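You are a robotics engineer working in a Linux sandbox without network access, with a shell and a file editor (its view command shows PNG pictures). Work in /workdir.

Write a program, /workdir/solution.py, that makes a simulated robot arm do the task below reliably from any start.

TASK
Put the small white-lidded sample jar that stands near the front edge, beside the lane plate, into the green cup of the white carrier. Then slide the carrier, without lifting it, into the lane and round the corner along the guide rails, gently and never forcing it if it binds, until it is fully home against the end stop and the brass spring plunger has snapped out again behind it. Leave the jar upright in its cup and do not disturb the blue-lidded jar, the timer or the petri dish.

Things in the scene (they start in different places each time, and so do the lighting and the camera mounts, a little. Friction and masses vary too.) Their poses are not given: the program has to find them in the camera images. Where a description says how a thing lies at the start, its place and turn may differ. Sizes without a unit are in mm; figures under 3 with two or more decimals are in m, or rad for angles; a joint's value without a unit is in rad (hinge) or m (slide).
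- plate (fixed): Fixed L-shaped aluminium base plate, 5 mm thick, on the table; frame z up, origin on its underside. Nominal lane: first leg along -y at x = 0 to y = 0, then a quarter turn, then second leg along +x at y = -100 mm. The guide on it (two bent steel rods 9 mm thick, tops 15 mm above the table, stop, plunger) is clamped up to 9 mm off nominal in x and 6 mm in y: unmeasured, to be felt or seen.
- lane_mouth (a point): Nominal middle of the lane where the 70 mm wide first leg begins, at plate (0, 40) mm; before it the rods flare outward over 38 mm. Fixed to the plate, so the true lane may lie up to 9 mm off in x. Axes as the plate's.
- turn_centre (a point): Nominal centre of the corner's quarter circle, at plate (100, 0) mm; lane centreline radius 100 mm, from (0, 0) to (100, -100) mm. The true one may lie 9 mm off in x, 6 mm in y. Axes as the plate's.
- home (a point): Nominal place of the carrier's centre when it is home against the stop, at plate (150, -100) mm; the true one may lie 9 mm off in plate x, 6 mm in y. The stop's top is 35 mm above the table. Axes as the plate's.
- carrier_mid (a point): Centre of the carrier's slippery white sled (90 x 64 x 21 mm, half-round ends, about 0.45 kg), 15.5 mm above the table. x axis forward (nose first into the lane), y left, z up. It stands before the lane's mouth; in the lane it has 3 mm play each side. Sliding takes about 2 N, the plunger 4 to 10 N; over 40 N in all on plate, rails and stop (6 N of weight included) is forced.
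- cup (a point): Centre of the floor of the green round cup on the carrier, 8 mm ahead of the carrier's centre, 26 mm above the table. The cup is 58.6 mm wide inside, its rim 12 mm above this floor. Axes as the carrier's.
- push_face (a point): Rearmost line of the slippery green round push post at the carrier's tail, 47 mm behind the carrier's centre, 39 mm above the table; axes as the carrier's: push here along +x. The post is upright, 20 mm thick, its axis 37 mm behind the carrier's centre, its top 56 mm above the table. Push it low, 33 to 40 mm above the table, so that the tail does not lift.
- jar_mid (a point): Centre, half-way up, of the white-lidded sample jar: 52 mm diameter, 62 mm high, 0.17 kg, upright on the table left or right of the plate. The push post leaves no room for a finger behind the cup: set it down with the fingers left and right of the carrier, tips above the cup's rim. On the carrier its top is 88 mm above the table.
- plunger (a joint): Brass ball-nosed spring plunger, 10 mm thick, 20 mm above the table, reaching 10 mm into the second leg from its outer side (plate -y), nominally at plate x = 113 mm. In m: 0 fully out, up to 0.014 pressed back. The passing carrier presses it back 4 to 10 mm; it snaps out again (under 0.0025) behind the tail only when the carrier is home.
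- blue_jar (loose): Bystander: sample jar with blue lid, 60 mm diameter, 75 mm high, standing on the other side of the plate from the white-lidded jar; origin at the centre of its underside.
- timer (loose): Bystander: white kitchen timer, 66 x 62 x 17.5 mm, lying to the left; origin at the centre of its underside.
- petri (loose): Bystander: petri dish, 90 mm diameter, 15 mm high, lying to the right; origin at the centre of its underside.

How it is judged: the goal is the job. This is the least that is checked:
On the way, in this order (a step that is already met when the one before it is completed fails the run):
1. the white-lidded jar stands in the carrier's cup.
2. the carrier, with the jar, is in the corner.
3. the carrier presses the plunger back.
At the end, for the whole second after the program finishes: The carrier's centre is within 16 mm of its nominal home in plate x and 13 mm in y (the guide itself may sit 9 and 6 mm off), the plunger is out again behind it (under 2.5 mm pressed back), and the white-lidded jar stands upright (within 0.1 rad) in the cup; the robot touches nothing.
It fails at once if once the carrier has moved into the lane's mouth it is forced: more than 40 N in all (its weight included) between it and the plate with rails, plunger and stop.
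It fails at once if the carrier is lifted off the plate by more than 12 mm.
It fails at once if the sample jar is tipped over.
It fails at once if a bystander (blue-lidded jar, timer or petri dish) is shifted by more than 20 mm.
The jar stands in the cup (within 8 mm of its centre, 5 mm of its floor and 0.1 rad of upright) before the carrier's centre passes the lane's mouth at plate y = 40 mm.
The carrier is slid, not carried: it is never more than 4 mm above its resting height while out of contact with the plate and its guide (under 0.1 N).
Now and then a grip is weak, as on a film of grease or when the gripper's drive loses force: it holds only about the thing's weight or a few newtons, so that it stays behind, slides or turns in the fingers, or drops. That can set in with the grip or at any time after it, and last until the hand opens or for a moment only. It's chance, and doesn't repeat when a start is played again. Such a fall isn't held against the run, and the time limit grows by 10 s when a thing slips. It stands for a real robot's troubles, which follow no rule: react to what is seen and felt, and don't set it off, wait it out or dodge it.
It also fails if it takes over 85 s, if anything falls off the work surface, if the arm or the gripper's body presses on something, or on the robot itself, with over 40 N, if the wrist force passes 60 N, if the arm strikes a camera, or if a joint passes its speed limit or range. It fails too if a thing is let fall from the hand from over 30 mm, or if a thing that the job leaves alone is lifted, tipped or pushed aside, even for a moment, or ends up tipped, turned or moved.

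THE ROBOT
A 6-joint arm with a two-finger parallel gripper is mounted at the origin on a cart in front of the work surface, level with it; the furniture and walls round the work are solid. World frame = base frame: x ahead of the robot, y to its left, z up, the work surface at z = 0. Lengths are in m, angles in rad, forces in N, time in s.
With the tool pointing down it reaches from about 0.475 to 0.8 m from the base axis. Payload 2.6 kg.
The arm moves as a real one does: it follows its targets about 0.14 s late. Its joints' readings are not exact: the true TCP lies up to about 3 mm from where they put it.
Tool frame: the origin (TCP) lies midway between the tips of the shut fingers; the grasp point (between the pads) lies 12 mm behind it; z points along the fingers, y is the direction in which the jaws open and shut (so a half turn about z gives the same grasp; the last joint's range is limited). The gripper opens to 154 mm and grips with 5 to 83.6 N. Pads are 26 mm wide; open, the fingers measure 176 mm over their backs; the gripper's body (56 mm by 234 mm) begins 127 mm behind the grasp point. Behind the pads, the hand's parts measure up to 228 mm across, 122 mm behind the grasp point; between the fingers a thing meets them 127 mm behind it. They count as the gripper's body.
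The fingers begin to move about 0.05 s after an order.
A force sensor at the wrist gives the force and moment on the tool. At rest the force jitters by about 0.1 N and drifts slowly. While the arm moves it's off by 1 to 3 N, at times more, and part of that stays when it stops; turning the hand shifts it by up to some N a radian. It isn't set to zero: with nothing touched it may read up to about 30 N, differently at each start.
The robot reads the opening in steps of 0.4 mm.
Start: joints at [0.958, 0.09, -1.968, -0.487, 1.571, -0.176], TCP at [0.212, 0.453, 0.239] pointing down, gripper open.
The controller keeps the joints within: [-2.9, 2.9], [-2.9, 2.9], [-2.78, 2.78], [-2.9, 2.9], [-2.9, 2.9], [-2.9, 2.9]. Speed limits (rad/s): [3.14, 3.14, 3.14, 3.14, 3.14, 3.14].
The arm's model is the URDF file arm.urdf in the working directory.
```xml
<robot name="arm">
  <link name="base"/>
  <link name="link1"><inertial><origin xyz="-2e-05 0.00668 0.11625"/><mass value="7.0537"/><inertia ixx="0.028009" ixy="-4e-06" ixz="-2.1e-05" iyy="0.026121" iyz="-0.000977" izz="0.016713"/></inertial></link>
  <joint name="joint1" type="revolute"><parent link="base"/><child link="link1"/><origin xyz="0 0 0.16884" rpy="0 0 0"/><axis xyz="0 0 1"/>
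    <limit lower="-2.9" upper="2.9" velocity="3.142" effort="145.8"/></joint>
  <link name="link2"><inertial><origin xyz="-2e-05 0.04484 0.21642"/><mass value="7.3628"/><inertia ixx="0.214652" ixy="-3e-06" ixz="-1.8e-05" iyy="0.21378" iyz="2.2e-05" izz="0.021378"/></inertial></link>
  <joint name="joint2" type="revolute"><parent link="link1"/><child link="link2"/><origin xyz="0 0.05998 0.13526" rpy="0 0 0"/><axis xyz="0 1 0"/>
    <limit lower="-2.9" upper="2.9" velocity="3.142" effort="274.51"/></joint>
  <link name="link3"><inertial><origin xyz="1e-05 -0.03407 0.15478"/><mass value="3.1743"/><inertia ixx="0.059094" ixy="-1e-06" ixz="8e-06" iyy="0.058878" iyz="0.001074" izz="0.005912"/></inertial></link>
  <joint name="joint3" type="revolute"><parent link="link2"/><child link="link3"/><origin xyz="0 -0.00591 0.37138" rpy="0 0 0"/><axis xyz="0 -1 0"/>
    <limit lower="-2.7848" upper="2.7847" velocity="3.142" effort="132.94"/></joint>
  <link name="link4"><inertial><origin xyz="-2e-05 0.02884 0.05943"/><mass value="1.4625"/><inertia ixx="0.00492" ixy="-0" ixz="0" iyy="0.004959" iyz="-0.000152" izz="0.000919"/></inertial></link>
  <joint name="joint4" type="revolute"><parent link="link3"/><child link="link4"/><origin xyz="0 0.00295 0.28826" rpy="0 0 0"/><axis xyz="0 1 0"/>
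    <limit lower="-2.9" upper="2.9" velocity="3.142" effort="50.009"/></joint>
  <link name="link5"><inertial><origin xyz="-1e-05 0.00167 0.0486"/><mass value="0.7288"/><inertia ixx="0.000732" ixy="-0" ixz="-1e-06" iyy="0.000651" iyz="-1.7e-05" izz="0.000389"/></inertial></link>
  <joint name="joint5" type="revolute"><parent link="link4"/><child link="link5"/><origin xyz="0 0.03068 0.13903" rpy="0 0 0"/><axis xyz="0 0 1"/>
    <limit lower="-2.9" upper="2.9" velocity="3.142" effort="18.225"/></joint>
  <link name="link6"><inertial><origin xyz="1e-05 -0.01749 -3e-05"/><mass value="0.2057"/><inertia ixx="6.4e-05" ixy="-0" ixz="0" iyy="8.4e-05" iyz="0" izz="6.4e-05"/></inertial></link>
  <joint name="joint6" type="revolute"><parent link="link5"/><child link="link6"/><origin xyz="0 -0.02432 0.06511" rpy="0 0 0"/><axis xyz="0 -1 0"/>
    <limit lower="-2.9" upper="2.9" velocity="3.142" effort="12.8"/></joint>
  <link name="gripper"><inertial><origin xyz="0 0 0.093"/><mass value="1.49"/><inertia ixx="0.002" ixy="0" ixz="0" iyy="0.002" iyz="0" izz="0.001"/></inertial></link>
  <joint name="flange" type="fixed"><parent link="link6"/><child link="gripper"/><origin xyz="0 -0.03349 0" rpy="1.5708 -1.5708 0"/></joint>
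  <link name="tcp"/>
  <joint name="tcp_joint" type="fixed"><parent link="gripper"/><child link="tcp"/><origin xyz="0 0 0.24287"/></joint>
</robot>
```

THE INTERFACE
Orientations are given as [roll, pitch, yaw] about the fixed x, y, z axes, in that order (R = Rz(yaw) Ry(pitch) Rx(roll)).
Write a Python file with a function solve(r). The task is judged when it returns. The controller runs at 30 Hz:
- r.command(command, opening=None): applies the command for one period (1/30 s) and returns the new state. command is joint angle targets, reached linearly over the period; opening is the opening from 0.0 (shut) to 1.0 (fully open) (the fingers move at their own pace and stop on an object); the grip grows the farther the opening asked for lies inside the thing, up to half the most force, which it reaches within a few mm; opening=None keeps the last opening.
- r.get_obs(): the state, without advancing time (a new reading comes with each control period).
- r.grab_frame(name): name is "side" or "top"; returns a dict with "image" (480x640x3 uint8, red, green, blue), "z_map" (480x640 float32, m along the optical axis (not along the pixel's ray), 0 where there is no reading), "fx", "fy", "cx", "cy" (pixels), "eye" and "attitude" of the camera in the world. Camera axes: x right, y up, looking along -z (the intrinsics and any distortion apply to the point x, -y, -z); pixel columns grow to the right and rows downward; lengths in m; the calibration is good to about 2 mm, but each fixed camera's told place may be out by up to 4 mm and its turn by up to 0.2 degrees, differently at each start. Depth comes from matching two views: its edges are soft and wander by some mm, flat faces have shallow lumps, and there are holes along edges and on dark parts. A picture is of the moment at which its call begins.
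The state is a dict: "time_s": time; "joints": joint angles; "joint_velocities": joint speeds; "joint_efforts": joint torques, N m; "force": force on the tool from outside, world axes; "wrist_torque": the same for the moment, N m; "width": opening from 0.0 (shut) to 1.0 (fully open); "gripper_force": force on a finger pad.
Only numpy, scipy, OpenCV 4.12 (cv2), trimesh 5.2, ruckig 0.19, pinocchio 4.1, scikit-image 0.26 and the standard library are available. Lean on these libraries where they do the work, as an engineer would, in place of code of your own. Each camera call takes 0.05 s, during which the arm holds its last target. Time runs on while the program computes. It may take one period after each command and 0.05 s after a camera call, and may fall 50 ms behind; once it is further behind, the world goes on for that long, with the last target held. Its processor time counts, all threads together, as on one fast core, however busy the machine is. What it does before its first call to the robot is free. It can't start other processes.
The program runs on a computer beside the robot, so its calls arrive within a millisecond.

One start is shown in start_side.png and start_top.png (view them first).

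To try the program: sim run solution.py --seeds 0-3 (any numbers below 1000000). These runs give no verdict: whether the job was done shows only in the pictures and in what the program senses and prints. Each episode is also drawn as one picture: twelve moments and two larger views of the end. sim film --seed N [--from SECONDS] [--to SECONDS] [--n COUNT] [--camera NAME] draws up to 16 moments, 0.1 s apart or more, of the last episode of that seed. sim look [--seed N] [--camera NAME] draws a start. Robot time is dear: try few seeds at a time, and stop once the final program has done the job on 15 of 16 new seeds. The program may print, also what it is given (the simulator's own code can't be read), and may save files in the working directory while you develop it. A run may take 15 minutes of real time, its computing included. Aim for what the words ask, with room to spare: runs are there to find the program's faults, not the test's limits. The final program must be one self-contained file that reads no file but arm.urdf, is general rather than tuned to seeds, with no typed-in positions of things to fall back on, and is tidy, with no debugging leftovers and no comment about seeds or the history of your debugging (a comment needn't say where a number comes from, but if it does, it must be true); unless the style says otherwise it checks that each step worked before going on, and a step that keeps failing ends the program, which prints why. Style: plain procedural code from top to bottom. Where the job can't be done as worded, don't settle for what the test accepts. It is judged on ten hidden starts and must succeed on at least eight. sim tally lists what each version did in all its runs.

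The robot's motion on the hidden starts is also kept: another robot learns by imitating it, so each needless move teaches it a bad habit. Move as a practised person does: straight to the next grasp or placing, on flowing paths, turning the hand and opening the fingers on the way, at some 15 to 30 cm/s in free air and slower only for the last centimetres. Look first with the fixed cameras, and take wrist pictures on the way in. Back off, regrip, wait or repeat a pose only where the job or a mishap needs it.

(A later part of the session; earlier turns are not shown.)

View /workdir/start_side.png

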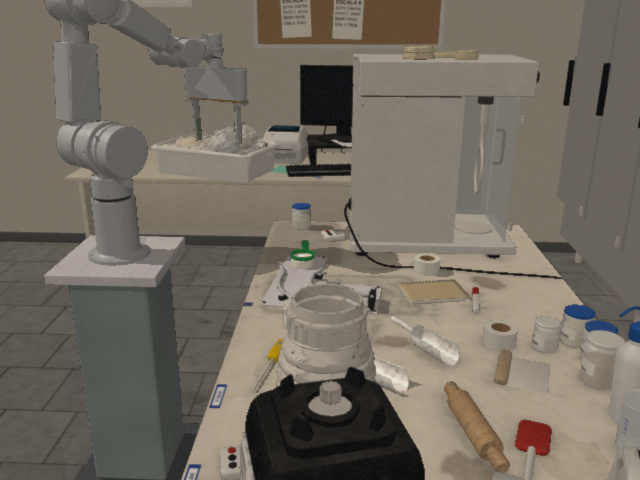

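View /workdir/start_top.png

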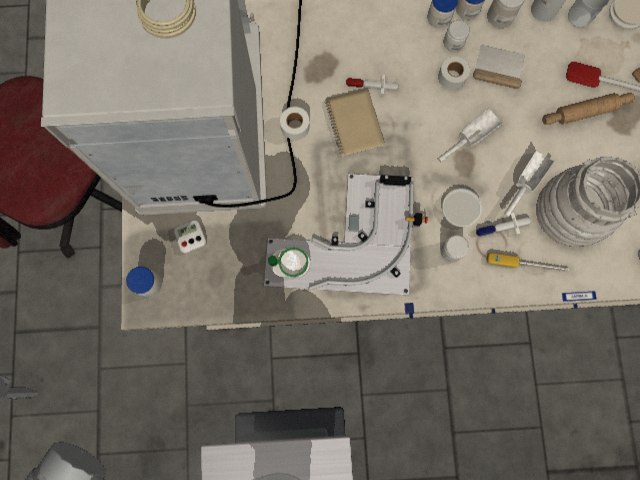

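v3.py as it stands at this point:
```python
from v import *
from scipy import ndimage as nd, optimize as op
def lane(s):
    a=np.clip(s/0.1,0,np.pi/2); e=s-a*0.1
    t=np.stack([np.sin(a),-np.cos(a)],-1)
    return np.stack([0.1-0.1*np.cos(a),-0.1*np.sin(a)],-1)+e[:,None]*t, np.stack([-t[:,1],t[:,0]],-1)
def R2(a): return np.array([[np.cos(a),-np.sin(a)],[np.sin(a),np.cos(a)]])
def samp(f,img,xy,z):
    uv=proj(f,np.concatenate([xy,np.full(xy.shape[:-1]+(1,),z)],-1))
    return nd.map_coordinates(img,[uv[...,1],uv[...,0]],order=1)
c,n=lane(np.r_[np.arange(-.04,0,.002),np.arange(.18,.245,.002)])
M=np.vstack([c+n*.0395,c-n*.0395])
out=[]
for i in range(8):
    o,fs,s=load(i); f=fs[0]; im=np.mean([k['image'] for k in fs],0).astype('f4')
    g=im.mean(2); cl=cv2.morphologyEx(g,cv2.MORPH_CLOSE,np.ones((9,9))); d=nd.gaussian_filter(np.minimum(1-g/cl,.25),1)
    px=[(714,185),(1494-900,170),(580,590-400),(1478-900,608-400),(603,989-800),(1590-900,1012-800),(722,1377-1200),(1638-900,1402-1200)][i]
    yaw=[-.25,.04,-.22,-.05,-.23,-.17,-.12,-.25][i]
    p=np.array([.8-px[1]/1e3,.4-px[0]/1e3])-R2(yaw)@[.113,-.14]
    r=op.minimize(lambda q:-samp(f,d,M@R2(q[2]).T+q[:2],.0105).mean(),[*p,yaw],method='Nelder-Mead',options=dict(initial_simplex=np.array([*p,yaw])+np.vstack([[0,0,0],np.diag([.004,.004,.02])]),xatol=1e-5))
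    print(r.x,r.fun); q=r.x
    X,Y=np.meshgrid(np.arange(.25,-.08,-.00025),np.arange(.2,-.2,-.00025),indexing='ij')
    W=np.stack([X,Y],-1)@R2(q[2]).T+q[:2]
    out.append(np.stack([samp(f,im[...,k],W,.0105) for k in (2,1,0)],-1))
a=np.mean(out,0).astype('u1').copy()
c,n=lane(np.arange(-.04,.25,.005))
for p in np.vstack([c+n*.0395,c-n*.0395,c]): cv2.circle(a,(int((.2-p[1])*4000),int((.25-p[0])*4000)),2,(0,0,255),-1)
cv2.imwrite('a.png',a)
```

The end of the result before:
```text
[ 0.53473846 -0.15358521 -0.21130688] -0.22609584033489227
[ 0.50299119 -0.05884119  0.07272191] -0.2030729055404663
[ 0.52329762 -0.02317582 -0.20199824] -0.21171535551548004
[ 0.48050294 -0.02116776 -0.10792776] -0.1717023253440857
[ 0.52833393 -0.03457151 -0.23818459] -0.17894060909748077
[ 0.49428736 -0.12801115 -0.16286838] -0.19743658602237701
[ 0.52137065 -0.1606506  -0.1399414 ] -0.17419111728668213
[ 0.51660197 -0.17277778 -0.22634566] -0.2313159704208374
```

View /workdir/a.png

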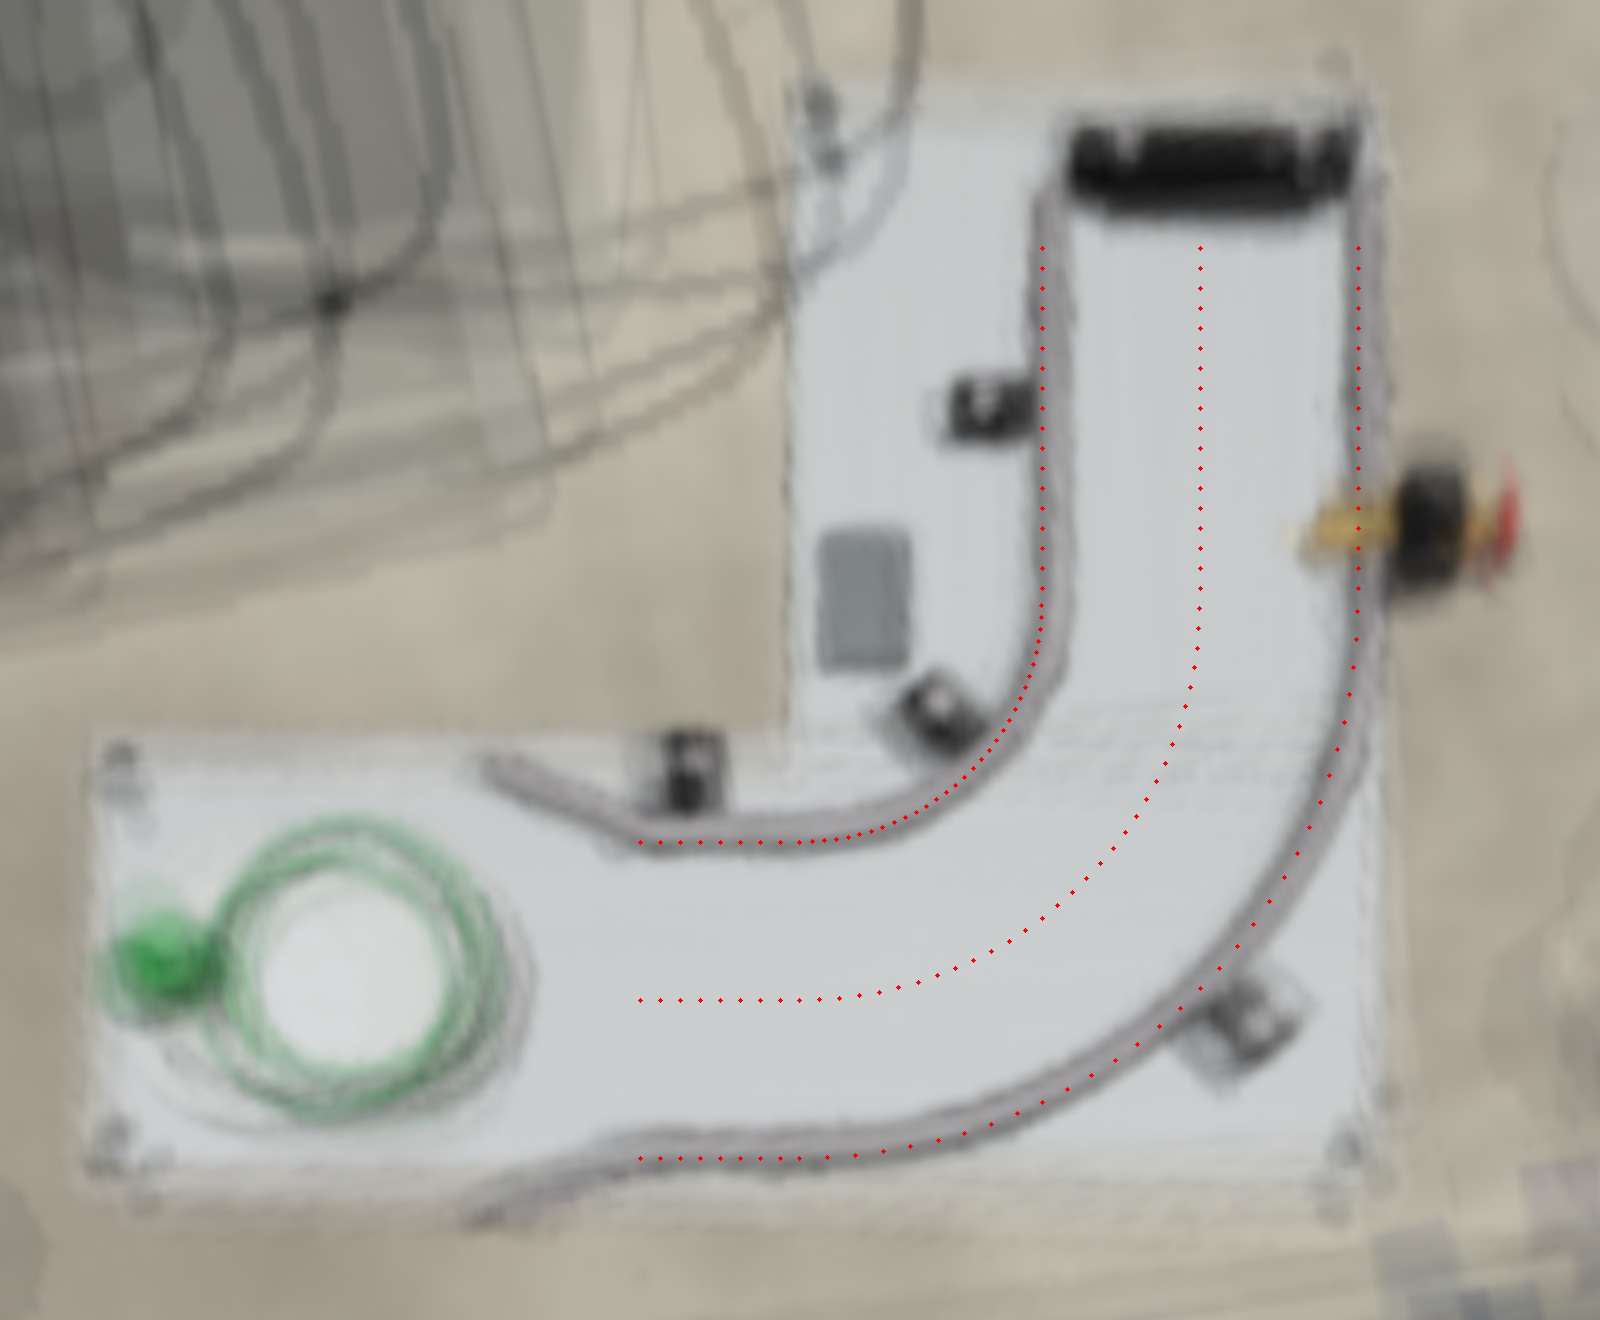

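```bash
cd /workdir; cat > p1.py <<'E'
"""Stand the sample jar in the carrier's cup, then push the carrier home along the lane."""
import cv2
import numpy as np
import pinocchio as pin
from scipy import ndimage, optimize
from scipy.spatial.transform import Rotation

# Sizes of the things (m).
JAR_RADIUS, JAR_HEIGHT = 0.026, 0.062
CUP_FLOOR, CUP_RIM, CUP_WALL_RADIUS, CUP_AHEAD = 0.026, 0.038, 0.0308, 0.008
POST_RADIUS, POST_TOP, POST_BEHIND = 0.010, 0.056, 0.037
TURN_RADIUS, RAIL_OFFSET, RAIL_HEIGHT = 0.100, 0.0395, 0.0105
# Distances along the lane, counted from the beginning of the corner (m).
S_MOUTH = -0.040
S_HOME = TURN_RADIUS * np.pi / 2 + 0.050

cv2.setNumThreads(1)


# ---------------------------------------------------------------- geometry

def ahead(heading):
    return np.stack([np.cos(heading), np.sin(heading)], -1)


def left(heading):
    return ahead(heading + np.pi / 2)


def wrap(angle):
    return (angle + np.pi) % (2 * np.pi) - np.pi


def lane_point(guide, s):
    """Centreline point and heading at distance s; guide is x, y, heading at s = 0."""
    turn = np.clip(s / TURN_RADIUS, 0, np.pi / 2)
    heading = guide[2] + turn
    on_arc = guide[:2] + TURN_RADIUS * (left(guide[2]) - left(heading))
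    return on_arc + np.asarray(s - turn * TURN_RADIUS)[..., None] * ahead(heading), heading


# ---------------------------------------------------------------- seeing

def look(r, camera, count=1):
    """Mean of some frames, with the world point of every pixel (NaN without depth)."""
    frames = [r.grab_frame(camera) for _ in range(count)]
    view = dict(frames[0])
    view["image"] = np.mean([f["image"] for f in frames], 0, dtype=np.float32)
    view["axes"] = Rotation.from_euler("xyz", view["attitude"]).as_matrix()
    depths = np.array([f["z_map"] for f in frames])
    readings = (depths > 0).sum(0)
    z = np.where(readings > 0, depths.sum(0) / np.maximum(readings, 1), np.nan)
    v, u = np.indices(z.shape)
    local = np.stack([(u - view["cx"]) / view["fx"] * z, (view["cy"] - v) / view["fy"] * z, -z], -1)
    view["points"] = local @ view["axes"].T + view["eye"]
    return view


def sample(view, picture, xy, z):
    """Values of a one-channel picture where the world points (xy, z) appear."""
    local = (xy - view["eye"][:2]) @ view["axes"][:2] + np.multiply.outer(z - view["eye"][2], view["axes"][2])
    u = view["cx"] - view["fx"] * local[..., 0] / local[..., 2]
    v = view["cy"] + view["fy"] * local[..., 1] / local[..., 2]
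    return ndimage.map_coordinates(picture, [v, u], order=1, mode="nearest")


def circle(radius):
    return radius * ahead(np.linspace(0, 2 * np.pi, 60, endpoint=False))


def grid(*axes):
    return np.stack(np.meshgrid(*axes), -1).reshape(-1, len(axes))


def maximise(score, start, steps):
    simplex = start + np.vstack([np.zeros(len(steps)), np.diag(steps)])
    fit = optimize.minimize(lambda p: -score(p), start, method="Nelder-Mead",
                            options={"initial_simplex": simplex, "xatol": 1e-4, "fatol": 1e-3})
    return fit.x, -fit.fun


def fit_disc(view, picture, near, radius, z, reach):
    """Centre and edge contrast of a level disc that is brighter than its surroundings."""
    inner, outer = circle(radius - 0.0015), circle(radius + 0.0015)

    def contrast(centre):
        centre = centre[..., None, :]
        step = sample(view, picture, centre + inner, z) - sample(view, picture, centre + outer, z)
        return np.arcsinh(step / 5).mean(-1)

    span = np.arange(-reach, reach + 0.001, 0.002)
    starts = near + grid(span, span)
    return maximise(contrast, starts[np.argmax(contrast(starts))], [0.001, 0.001])


def blobs(mask, smallest, largest):
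    """Pixel indices of every connected patch within the given sizes."""
    labels, _ = ndimage.label(mask, np.ones((3, 3)))
    patches = ndimage.value_indices(labels, ignore_value=0).values()
    return [pixels for pixels in patches if smallest <= len(pixels[0]) <= largest]


def greenness(view):
    red, green, blue = np.moveaxis(view["image"], -1, 0)
    return np.maximum(green - np.maximum(red, blue), 0)


def find_carrier(view):
    """Centre of the green cup and the carrier's heading, from the post through the cup."""
    green = greenness(view)
    share = green / (view["image"][..., 1] + 10)
    wall = cv2.GaussianBlur(np.minimum(share, 0.3), (0, 0), 0.8)
    ring = circle(CUP_WALL_RADIUS)

    def on_wall(centre):
        return sample(view, wall, centre[..., None, :] + ring, (CUP_FLOOR + CUP_RIM) / 2).mean(-1)

    fits = []
    span = np.arange(-0.024, 0.025, 0.003)
    for pixels in blobs((share > 0.13) & (green > 10), 80, 900):
        middle = np.nanmean(view["points"][pixels], 0)
        if 0 < middle[2] < 0.08:
            starts = middle[:2] + grid(span, span)
            fits.append(maximise(on_wall, starts[np.argmax(on_wall(starts))], [0.001, 0.001]))
    cup, score = max(fits, key=lambda fit: fit[1], default=(None, 0))
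    if score < 0.1:
        raise RuntimeError("the green cup is not in view")
    around = cup + circle(CUP_AHEAD + POST_BEHIND)
    filled = sample(view, green, around[:, None] + circle(POST_RADIUS * 0.7), POST_TOP).mean(1)
    post, _ = fit_disc(view, green, around[np.argmax(filled)], POST_RADIUS, POST_TOP, 0.004)
    print("DBG cup", score, np.linalg.norm(cup - post))
    return cup, np.arctan2(*(cup - post)[::-1])


def find_guide(view, cup, heading):
    """Pose of the two rails, which show as dark bands on the plate ahead of the carrier."""
    grey = view["image"].mean(2)
    dark = np.minimum(1 - grey / (cv2.morphologyEx(grey, cv2.MORPH_CLOSE, np.ones((9, 9))) + 1e-3), 0.12) / 0.12
    middle, turn = lane_point(np.zeros(3), np.arange(S_MOUTH, S_HOME + 0.04, 0.005))

    def band(*offsets):
        return np.vstack([middle + (side * RAIL_OFFSET + d) * left(turn) for side in (-1, 1) for d in offsets])

    def darkness(picture, guide, model):
        guide = guide[..., None, :]
        xy = guide[..., :2] + model[:, :1] * ahead(guide[..., 2]) + model[:, 1:] * left(guide[..., 2])
        return sample(view, picture, xy, RAIL_HEIGHT).mean(-1)

    starts = grid(np.arange(0.08, 0.151, 0.005), np.arange(-0.035, 0.036, 0.005), heading + np.arange(-0.45, 0.46, 0.03))
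    starts[:, :2] = cup + starts[:, :1] * ahead(starts[:, 2]) + starts[:, 1:2] * left(starts[:, 2])
    coarse = darkness(cv2.GaussianBlur(dark, (0, 0), 1.2), starts, band(0)[::2])
    on, beside = band(-0.003, 0, 0.003), band(-0.007, 0.007)
    guide, score = maximise(lambda g: darkness(dark, g, on) - darkness(dark, g, beside),
                            starts[np.argmax(coarse)], [0.002, 0.002, 0.015])
    print("DBG guide", score)
    if score < 0.3:
        raise RuntimeError("the guide rails are not in view")
    return guide


def find_jar(view, near, reach):
    """Centre and seen height of the white lid, or None if no upright jar shows within reach."""
    points, grey = view["points"], view["image"].mean(2)
    pale = view["image"].min(2) > 0.7 * view["image"].max(2)
    close = np.linalg.norm(points[..., :2] - near, axis=-1) < reach
    best, best_score = None, 1.0
    for pixels in blobs(close & pale & (points[..., 2] > 0.042) & (points[..., 2] < 0.11), 150, 1000):
        middle = np.median(points[pixels], 0)
        centre, score = fit_disc(view, grey, middle[:2], LID_RADIUS, JAR_HEIGHT, 0.014)
        print("DBG jar", len(pixels[0]), middle, centre, score)
        if score > best_score:
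            best, best_score = centre, score
    return best
LID_RADIUS=0.0245
E
cat > t1.py <<'E'
from p1 import *
import p1, v, time
np.set_printoptions(precision=4,suppress=True)
class R:
    def __init__(s,fs): s.fs=list(fs)
    def grab_frame(s,n): return s.fs.pop()
out=[];T=[]
for i in range(8):
    o,fs,s=v.load(i); t=time.process_time()
    w=look(R(fs),'top',3); cup,h=find_carrier(w); g=find_guide(w,cup,h); j=find_jar(w,g[:2],.55)
    print(i,'cup',cup,'rel',(cup-g[:2])@ahead(g[2]),(cup-g[:2])@left(g[2]),h-g[2],g,time.process_time()-t)
    print([ (rr,np.round(fit_disc(w,w['image'].mean(2),j,rr,.062,.002)[1],2)) for rr in (.023,.024,.025,.026)])
    G=grid(np.arange(-.2,.2,.00033),np.arange(.25,-.08,-.00033)).reshape(1000,-1,2)
    W=g[:2]+G[...,:1]*ahead(g[2])+G[...,1:]*left(g[2])
    out.append(np.stack([sample(w,w['image'][...,k],W,.0105) for k in (2,1,0)],-1))
    col=[]
    for c,z,rr in((j,.062,.0245),(cup,.032,.0308),(cup-.045*ahead(h),.056,.01)):
        G=grid(np.arange(100,-100,-1)*.0004,np.arange(100,-100,-1)*.0004).reshape(200,200,2)[...,::-1]
        a=np.stack([sample(w,w['image'][...,k],c+G,z) for k in (2,1,0)],-1).astype('u1').copy()
        cv2.circle(a,(100,100),int(rr/.0004),(0,0,255),1); col.append(a)
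    T.append(np.vstack(col))
a=np.mean(out,0).astype('u1').copy()
c,n=lane_point(np.zeros(3),np.arange(-.04,.253,.004)); n=left(n)
for p in np.vstack([c+n*.0395,c-n*.0395,c]): cv2.circle(a,(int((.2+p[0])/.00033),int((.25-p[1])/.00033)),2,(0,0,255),-1)
cv2.imwrite('a.png',a); cv2.imwrite('b.png',np.hstack(T))
E
python3 t1.py
```

View /workdir/a.png

View /workdir/b.png

```text
DBG cup 0.223698690533638 0.045062279293187596
DBG guide 0.6184394359588623
DBG jar 464 [0.4866 0.1856 0.0591] [0.4862 0.1878] 2.6977107524871826
0 cup [ 0.559 -0.039] rel -0.11245357122229636 -0.0029628897683425626 0.08386327428568907 [ 0.5354 -0.149  -1.809 ] 0.15905034299999987
[(0.023, np.float64(2.79)), (0.024, np.float64(2.8)), (0.025, np.float64(2.53)), (0.026, np.float64(2.34))]
DBG cup 0.23075078427791595 0.044556673287779444
DBG guide 0.5922151803970337
DBG jar 389 [ 0.5228 -0.2636  0.0538] [ 0.5221 -0.2652] 2.5939724445343018
1 cup [0.5046 0.0543] rel -0.11483344520288859 0.006496065676242408 -0.08673983250763717 [ 0.5062 -0.0607 -1.5001] 0.10786961300000009
[(0.023, np.float64(2.8)), (0.024, np.float64(2.74)), (0.025, np.float64(2.36)), (0.026, np.float64(2.02))]
DBG cup 0.22204084694385529 0.0450907165465694
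DBG guide 0.409557580947876
DBG jar 377 [0.501  0.2305 0.0598] [0.5057 0.2334] 2.7807276248931885
2 cup [0.5462 0.0902] rel -0.10429706774435647 -0.009021553189319634 0.0932706960736367 [ 0.5267 -0.0126 -1.8444] 0.09955836699999998
[(0.023, np.float64(2.88)), (0.024, np.float64(2.89)), (0.025, np.float64(2.6)), (0.026, np.float64(2.14))]
DBG cup 0.21368718147277832 0.04452296148808697
DBG guide 0.5460331439971924
DBG jar 439 [ 0.5343 -0.3205  0.0602] [ 0.5374 -0.3215] 2.608116388320923
3 cup [0.4967 0.0811] rel -0.10986339980791054 0.005467516730856398 -0.03938082004641652 [ 0.4831 -0.028  -1.6456] 0.10178740899999994
[(0.023, np.float64(2.83)), (0.024, np.float64(2.76)), (0.025, np.float64(2.44)), (0.026, np.float64(2.02))]
DBG cup 0.213660329580307 0.04431794040571761
DBG guide 0.5620436668395996
DBG jar 398 [0.4929 0.2434 0.0558] [0.4957 0.2439] 2.54019832611084
4 cup [0.5561 0.0701] rel -0.11337536761268396 0.001506666467421329 0.015505650081093725 [ 0.5299 -0.0402 -1.7905] 0.11078628499999965
[(0.023, np.float64(2.68)), (0.024, np.float64(2.67)), (0.025, np.float64(2.5)), (0.026, np.float64(2.34))]
DBG cup 0.19973768293857574 0.04476730374010461
DBG guide 0.5642090439796448
DBG jar 366 [0.4784 0.1988 0.0551] [0.4818 0.1984] 2.593461036682129
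5 cup [ 0.522 -0.023] rel -0.10972370734485722 0.0075233197234186025 0.12219833945515268 [ 0.4962 -0.1299 -1.7388] 0.10888839400000005
[(0.023, np.float64(2.75)), (0.024, np.float64(2.73)), (0.025, np.float64(2.5)), (0.026, np.float64(2.23))]
DBG cup 0.19812628626823425 0.04468455479402817
DBG guide 0.4879055619239807
DBG jar 337 [0.4768 0.1881 0.0531] [0.4745 0.1891] 2.390367269515991
6 cup [ 0.5309 -0.0549] rel -0.11308362274807407 -0.005250354625592795 -0.0680189745805222 [ 0.5236 -0.1679 -1.6822] 0.09924802700000024
[(0.023, np.float64(2.54)), (0.024, np.float64(2.52)), (0.025, np.float64(2.4)), (0.026, np.float64(2.26))]
DBG cup 0.20443910360336304 0.04480567177940726
DBG guide 0.5783528089523315
DBG jar 406 [0.5045 0.2848 0.0604] [0.5065 0.2873] 2.7601187229156494
7 cup [ 0.5497 -0.0643] rel -0.11164944039398052 0.005038189428277105 0.0681634042247925 [ 0.5189 -0.1717 -1.8053] 0.09898435599999988
[(0.023, np.float64(2.9)), (0.024, np.float64(2.89)), (0.025, np.float64(2.52)), (0.026, np.float64(2.21))]
```

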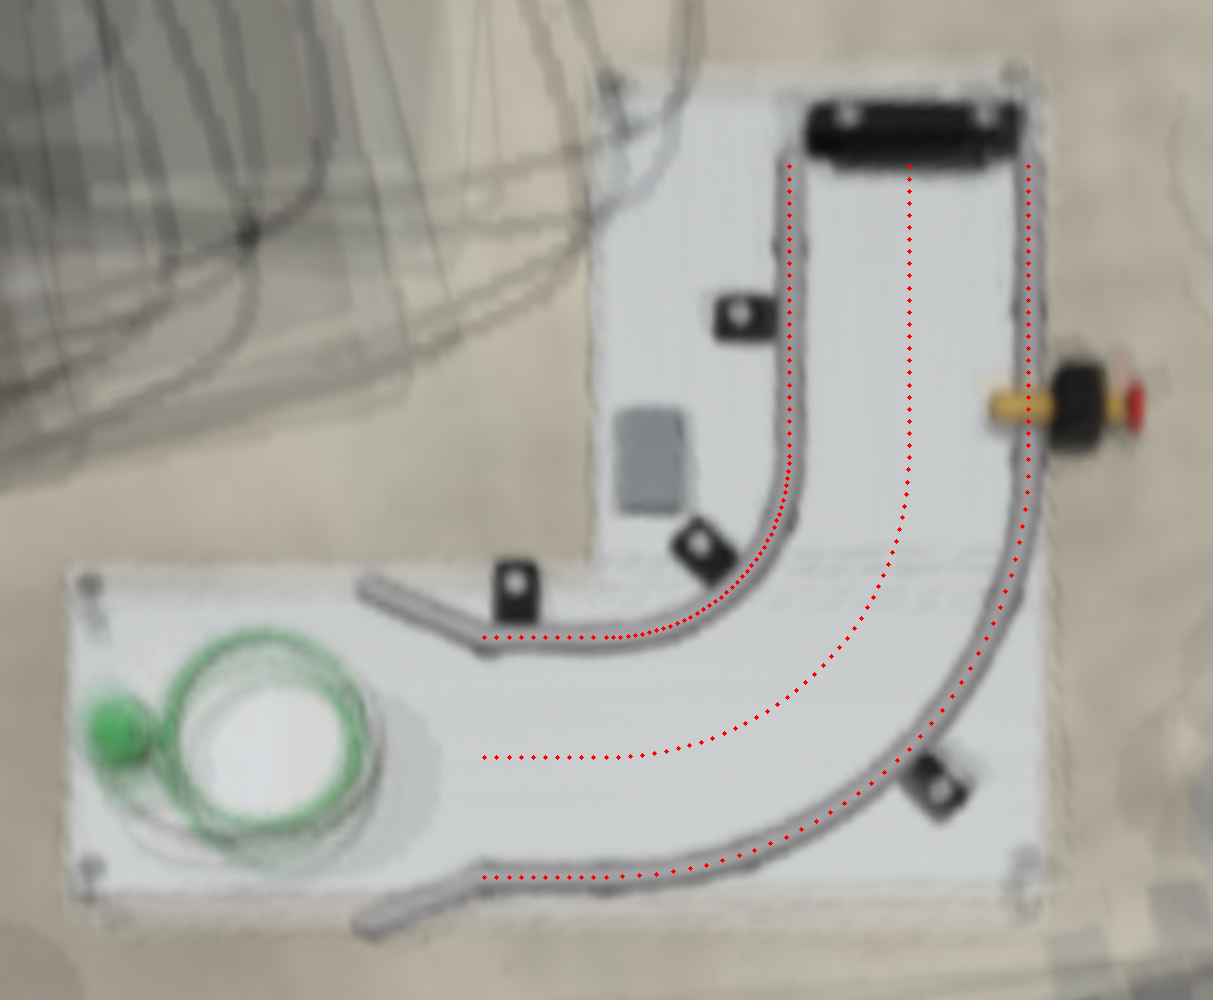

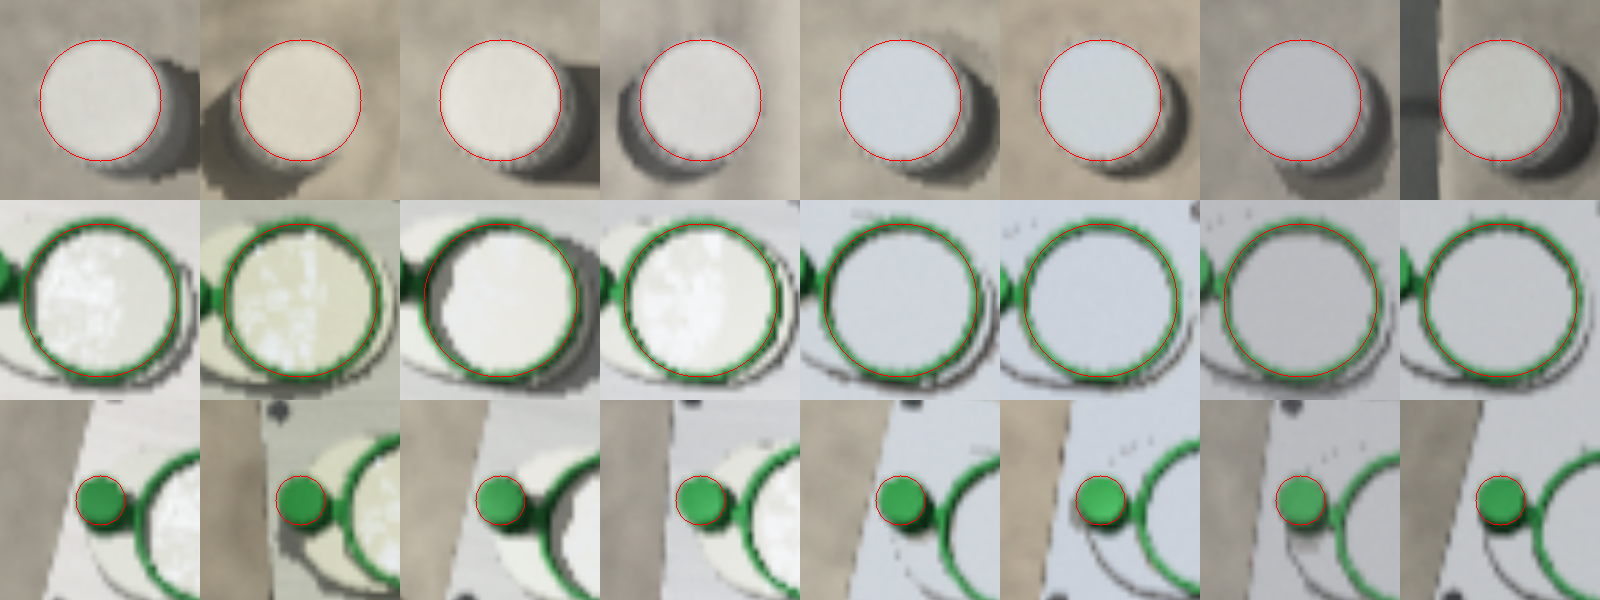

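```bash
cd /workdir; python3 - <<'E'
s=open('p1.py').read()
a=s.index("    middle, turn = lane_point(np.zeros(3)"); b=s.index("    def darkness")
s=s[:a]+'''    s = np.arange(S_MOUTH - 0.038, S_HOME + 0.04, 0.005)
    middle, turn = lane_point(np.zeros(3), s)
    half_width = RAIL_OFFSET + FLARE_SLOPE * np.maximum(S_MOUTH - s, 0)[:, None]

    def rails(*offsets):
        return np.vstack([middle + (side * half_width + d) * left(turn) for side in (-1, 1) for d in offsets])

    def stop(offset):
        centre, along = lane_point(np.zeros(3), S_HOME + CARRIER_HALF_LENGTH + offset)
        return centre + np.linspace(-0.02, 0.02, 30)[:, None] * left(along)

'''+s[b:]
a=s.index("    coarse = darkness"); b=s.index('    print("DBG guide')
s=s[:a]+'''    coarse = darkness(cv2.GaussianBlur(dark, (0, 0), 1.2), starts, rails(0)[::2])
    on = np.vstack([rails(-0.003, 0, 0.003), stop(0.001)])
    beside = np.vstack([rails(-0.007, 0.007), stop(-0.004)])
    fits = [maximise(lambda g: darkness(dark, g, on) - darkness(dark, g, beside), start, [0.002, 0.002, 0.015])
            for start in starts[np.argsort(coarse)[-4:]]]
    guide, score = max(fits, key=lambda fit: fit[1])
'''+s[b:]
s=s.replace("LID_RADIUS=0.0245\n","").replace("JAR_RADIUS, JAR_HEIGHT = 0.026, 0.062","JAR_RADIUS, LID_RADIUS, JAR_HEIGHT = 0.026, 0.0238, 0.062\nCARRIER_HALF_LENGTH = 0.045")
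s=s.replace("RAIL_HEIGHT = 0.100, 0.0395, 0.0105","RAIL_HEIGHT, FLARE_SLOPE = 0.100, 0.0395, 0.0105, 0.44")
open('p1.py','w').write(s)
E
python3 t1.py | grep -E "guide|rel"
cat > p2.py <<'E'


# ---------------------------------------------------------------- moving
# A hand pose is [x, y, z, heading, pitch, lean, gap]. The fingers stand left and right of the
# heading, gap metres apart; pitch tips the wrist backwards and lean tips it to the right.
PERIOD, LAG, FULL_GAP, PAD_HALF_WIDTH = 1 / 30, 0.14, 0.154, 0.013
Z, HEADING, PITCH, LEAN, GAP = 2, 3, 4, 5, 6
FAST, TURN_RATE, GAP_RATE = 0.28, 1.2, 0.15
MODEL = pin.buildModelFromUrdf("arm.urdf")
DATA, TCP = MODEL.createData(), MODEL.getFrameId("tcp")
TOOL_DOWN = np.diag([1.0, -1.0, -1.0])


def hand_axes(pose):
    return pin.rpy.rpyToMatrix(pose[LEAN], -pose[PITCH], pose[HEADING])


def tool_frame(joints):
    pin.framesForwardKinematics(MODEL, DATA, joints)
    return DATA.oMf[TCP].copy()


def solve_joints(pose, joints):
    axes = hand_axes(pose) @ TOOL_DOWN
    for _ in range(20):
        frame = tool_frame(joints)
        error = np.r_[pose[:3] - frame.translation, pin.log3(axes @ frame.rotation.T)]
        if np.abs(error).max() < 1e-5:
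            return joints
        jacobian = pin.computeFrameJacobian(MODEL, DATA, joints, TCP, pin.LOCAL_WORLD_ALIGNED)
        joints = joints + np.linalg.solve(jacobian.T @ jacobian + 1e-5 * np.eye(6), jacobian.T @ error)
    raise RuntimeError("a pose is out of the arm's reach")


def connect(r):
    state = r.get_obs()
    frame = tool_frame(state["joints"])
    lean, pitch, heading = pin.rpy.matrixToRpy(frame.rotation @ TOOL_DOWN)
    pose = np.r_[frame.translation, heading, -pitch, lean, FULL_GAP]
    return {"robot": r, "state": state, "pose": pose, "joints": state["joints"], "forces": [state["force"]]}


def step(arm, pose):
    arm["pose"] = np.array(pose)
    arm["joints"] = solve_joints(arm["pose"], arm["joints"])
    arm["state"] = arm["robot"].command(arm["joints"], float(np.clip(pose[GAP] / FULL_GAP, 0, 1)))
    arm["forces"].append(arm["state"]["force"])


def force(arm, periods=1):
    return np.mean(arm["forces"][-periods:], 0)


def tip(arm):
    return tool_frame(arm["state"]["joints"]).translation.copy()


def changed(pose, xy=None, z=None, gap=None):
    pose = pose.copy()
    for index, value in ((slice(2), xy), (Z, z), (GAP, gap)):
        if value is not None:
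            pose[index] = value
    return pose


def path(start, legs, blend=0.4):
    """One pose per period through the legs (pose, speed), eased and rounded over blend seconds."""
    poses, times = [start], [0.0]
    for pose, speed in legs:
        change = np.abs(pose - poses[-1])
        times.append(times[-1] + max(np.linalg.norm(change[:3]) / speed, change[HEADING:GAP].max() / TURN_RATE,
                                     change[GAP] / GAP_RATE, 1e-3))
        poses.append(pose)
    window = np.hanning(round(blend / PERIOD) + 2)[1:-1]
    clock = PERIOD * np.arange(2 - len(window), np.ceil(times[-1] / PERIOD) + len(window))
    return np.transpose([np.convolve(np.interp(clock, times, column), window / window.sum(), "valid")
                         for column in np.transpose(poses)])


def move(arm, legs, blend=0.4):
    for pose in path(arm["pose"], legs, blend):
        step(arm, pose)


def hold(arm, seconds):
    for _ in range(round(seconds / PERIOD)):
        step(arm, arm["pose"])
E
cat > exp.py <<'E'
def solve(r):
    arm=connect(r); print(arm['pose'])
    w=look(r,'top',3); cup,h=find_carrier(w); g=find_guide(w,cup,h); j=find_jar(w,g[:2],.55); r.grab_frame('side')
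    gr=np.r_[j,.022,h,0,0,.082]
    move(arm,[(changed(gr,z=.095),FAST),(gr,.15)],.6); hold(arm,.4)
    for gap in np.arange(.082,.040,-.001): step(arm,changed(gr,gap=gap))
    hold(arm,.2); r.grab_frame('side');r.grab_frame('top')
    p=arm['pose']
    move(arm,[(changed(p,z=.095),.2),(changed(p,cup,.095),.25),(changed(p,cup,.07),.1)]); hold(arm,.4);r.grab_frame('side');r.grab_frame('top')
    f0=force(arm,4)
    for z in np.arange(.07,.04,-.0006):
        step(arm,changed(p,cup,z))
        if force(arm)[2]-f0[2]>4: break
    print('down',z,tip(arm))
    step(arm,changed(p,cup,tip(arm)[2]))
    move(arm,[(changed(arm['pose'],gap=.076),1)],.1);hold(arm,.2);r.grab_frame('side');r.grab_frame('top')
    b=np.r_[cup-.078*ahead(h),.035,h,.2,0,.076]
    move(arm,[(b,.15),(changed(b,gap=.013),.1)]);hold(arm,.3);r.grab_frame('side');r.grab_frame('top')
E
cat > wrap.py <<'E'

_solve=solve
def solve(r):
    import pickle
    L=[];F=[]
    class W:
        def get_obs(s): return r.get_obs()
        def command(s,q,o=None):
            st=r.command(q,o); L.append((np.array(q),o,st)); return st
        def grab_frame(s,n):
            f=r.grab_frame(n); F.append((n,r.get_obs()['time_s'],f)); return f
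    key=int(abs(r.get_obs()['force'][0])*1e6)%1000000
    print('KEY',key)
    try: _solve(W())
    finally:
        W().grab_frame('side'); W().grab_frame('top')
        pickle.dump((L,F),open(f'data/k{key}.pkl','wb'))
E
cat > go.sh <<'E'
#!/bin/bash
sim run dev.py --seeds $1 | tee last.txt
awk '/^seed/{s=$2;sub(":","",s)} /KEY/{system("mv data/k"$2".pkl data/r"s".pkl")}' last.txt
E
chmod +x go.sh; python3 -c "import matplotlib; print('mpl')"
cat p1.py p2.py > m.py; python3 -c "
from m import *
f=tool_frame(np.array([0.958, 0.09, -1.968, -0.487, 1.571, -0.176]));print(f,pin.rpy.matrixToRpy(f.rotation@TOOL_DOWN))"
```

```text
DBG guide 0.6405282020568848
0 cup [ 0.559 -0.039] rel -0.11099340883840114 -0.0038350041754657838 0.09379310502387384 [ 0.5355 -0.1475 -1.819 ] 0.17821083699999996
DBG guide 0.5766700506210327
1 cup [0.5046 0.0543] rel -0.11376829721853254 0.006270688734180717 -0.08001448601376793 [ 0.5056 -0.0596 -1.5069] 0.13450471399999997
DBG guide 0.46122410893440247
2 cup [0.5462 0.0902] rel -0.11253337195470167 -0.004818675688756529 0.043957997814625616 [ 0.5259 -0.0205 -1.795 ] 0.137626166
DBG guide 0.5641671419143677
3 cup [0.4967 0.0811] rel -0.11253188282069261 0.007065756317863797 -0.05992122677235212 [ 0.4836 -0.0309 -1.6251] 0.12730771799999996
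DBG guide 0.5603781938552856
4 cup [0.5561 0.0701] rel -0.11184631663038823 0.0008056336496077029 0.026819363413213226 [ 0.5297 -0.0386 -1.8018] 0.13153627199999995
DBG guide 0.5690823197364807
5 cup [ 0.522 -0.023] rel -0.11140371012039899 0.009153563057604291 0.10869172107090352 [ 0.4958 -0.1317 -1.7253] 0.12941197000000004
DBG guide 0.491186261177063
6 cup [ 0.5309 -0.0549] rel -0.11140862512902092 -0.005886693896565894 -0.05803495584735141 [ 0.5233 -0.1662 -1.6922] 0.1282779089999999
DBG guide 0.5990751385688782
7 cup [ 0.5497 -0.0643] rel -0.11047961398694814 0.004439266915103453 0.07658987782048765 [ 0.5188 -0.1704 -1.8138] 0.1334976529999996
  R =
    0.423042      0.90611 -0.000287086
     0.90611    -0.423042 -4.79154e-05
-0.000164866 -0.000239861           -1
  p = 0.211286 0.453099 0.238304
 [2.39861155e-04 1.64866010e-04 1.13399633e+00]
Traceback (most recent call last):
  File "<string>", line 1, in <module>
    import matplotlib; print('mpl')
    ^^^^^^^^^^^^^^^^^
ModuleNotFoundError: No module named 'matplotlib'
```

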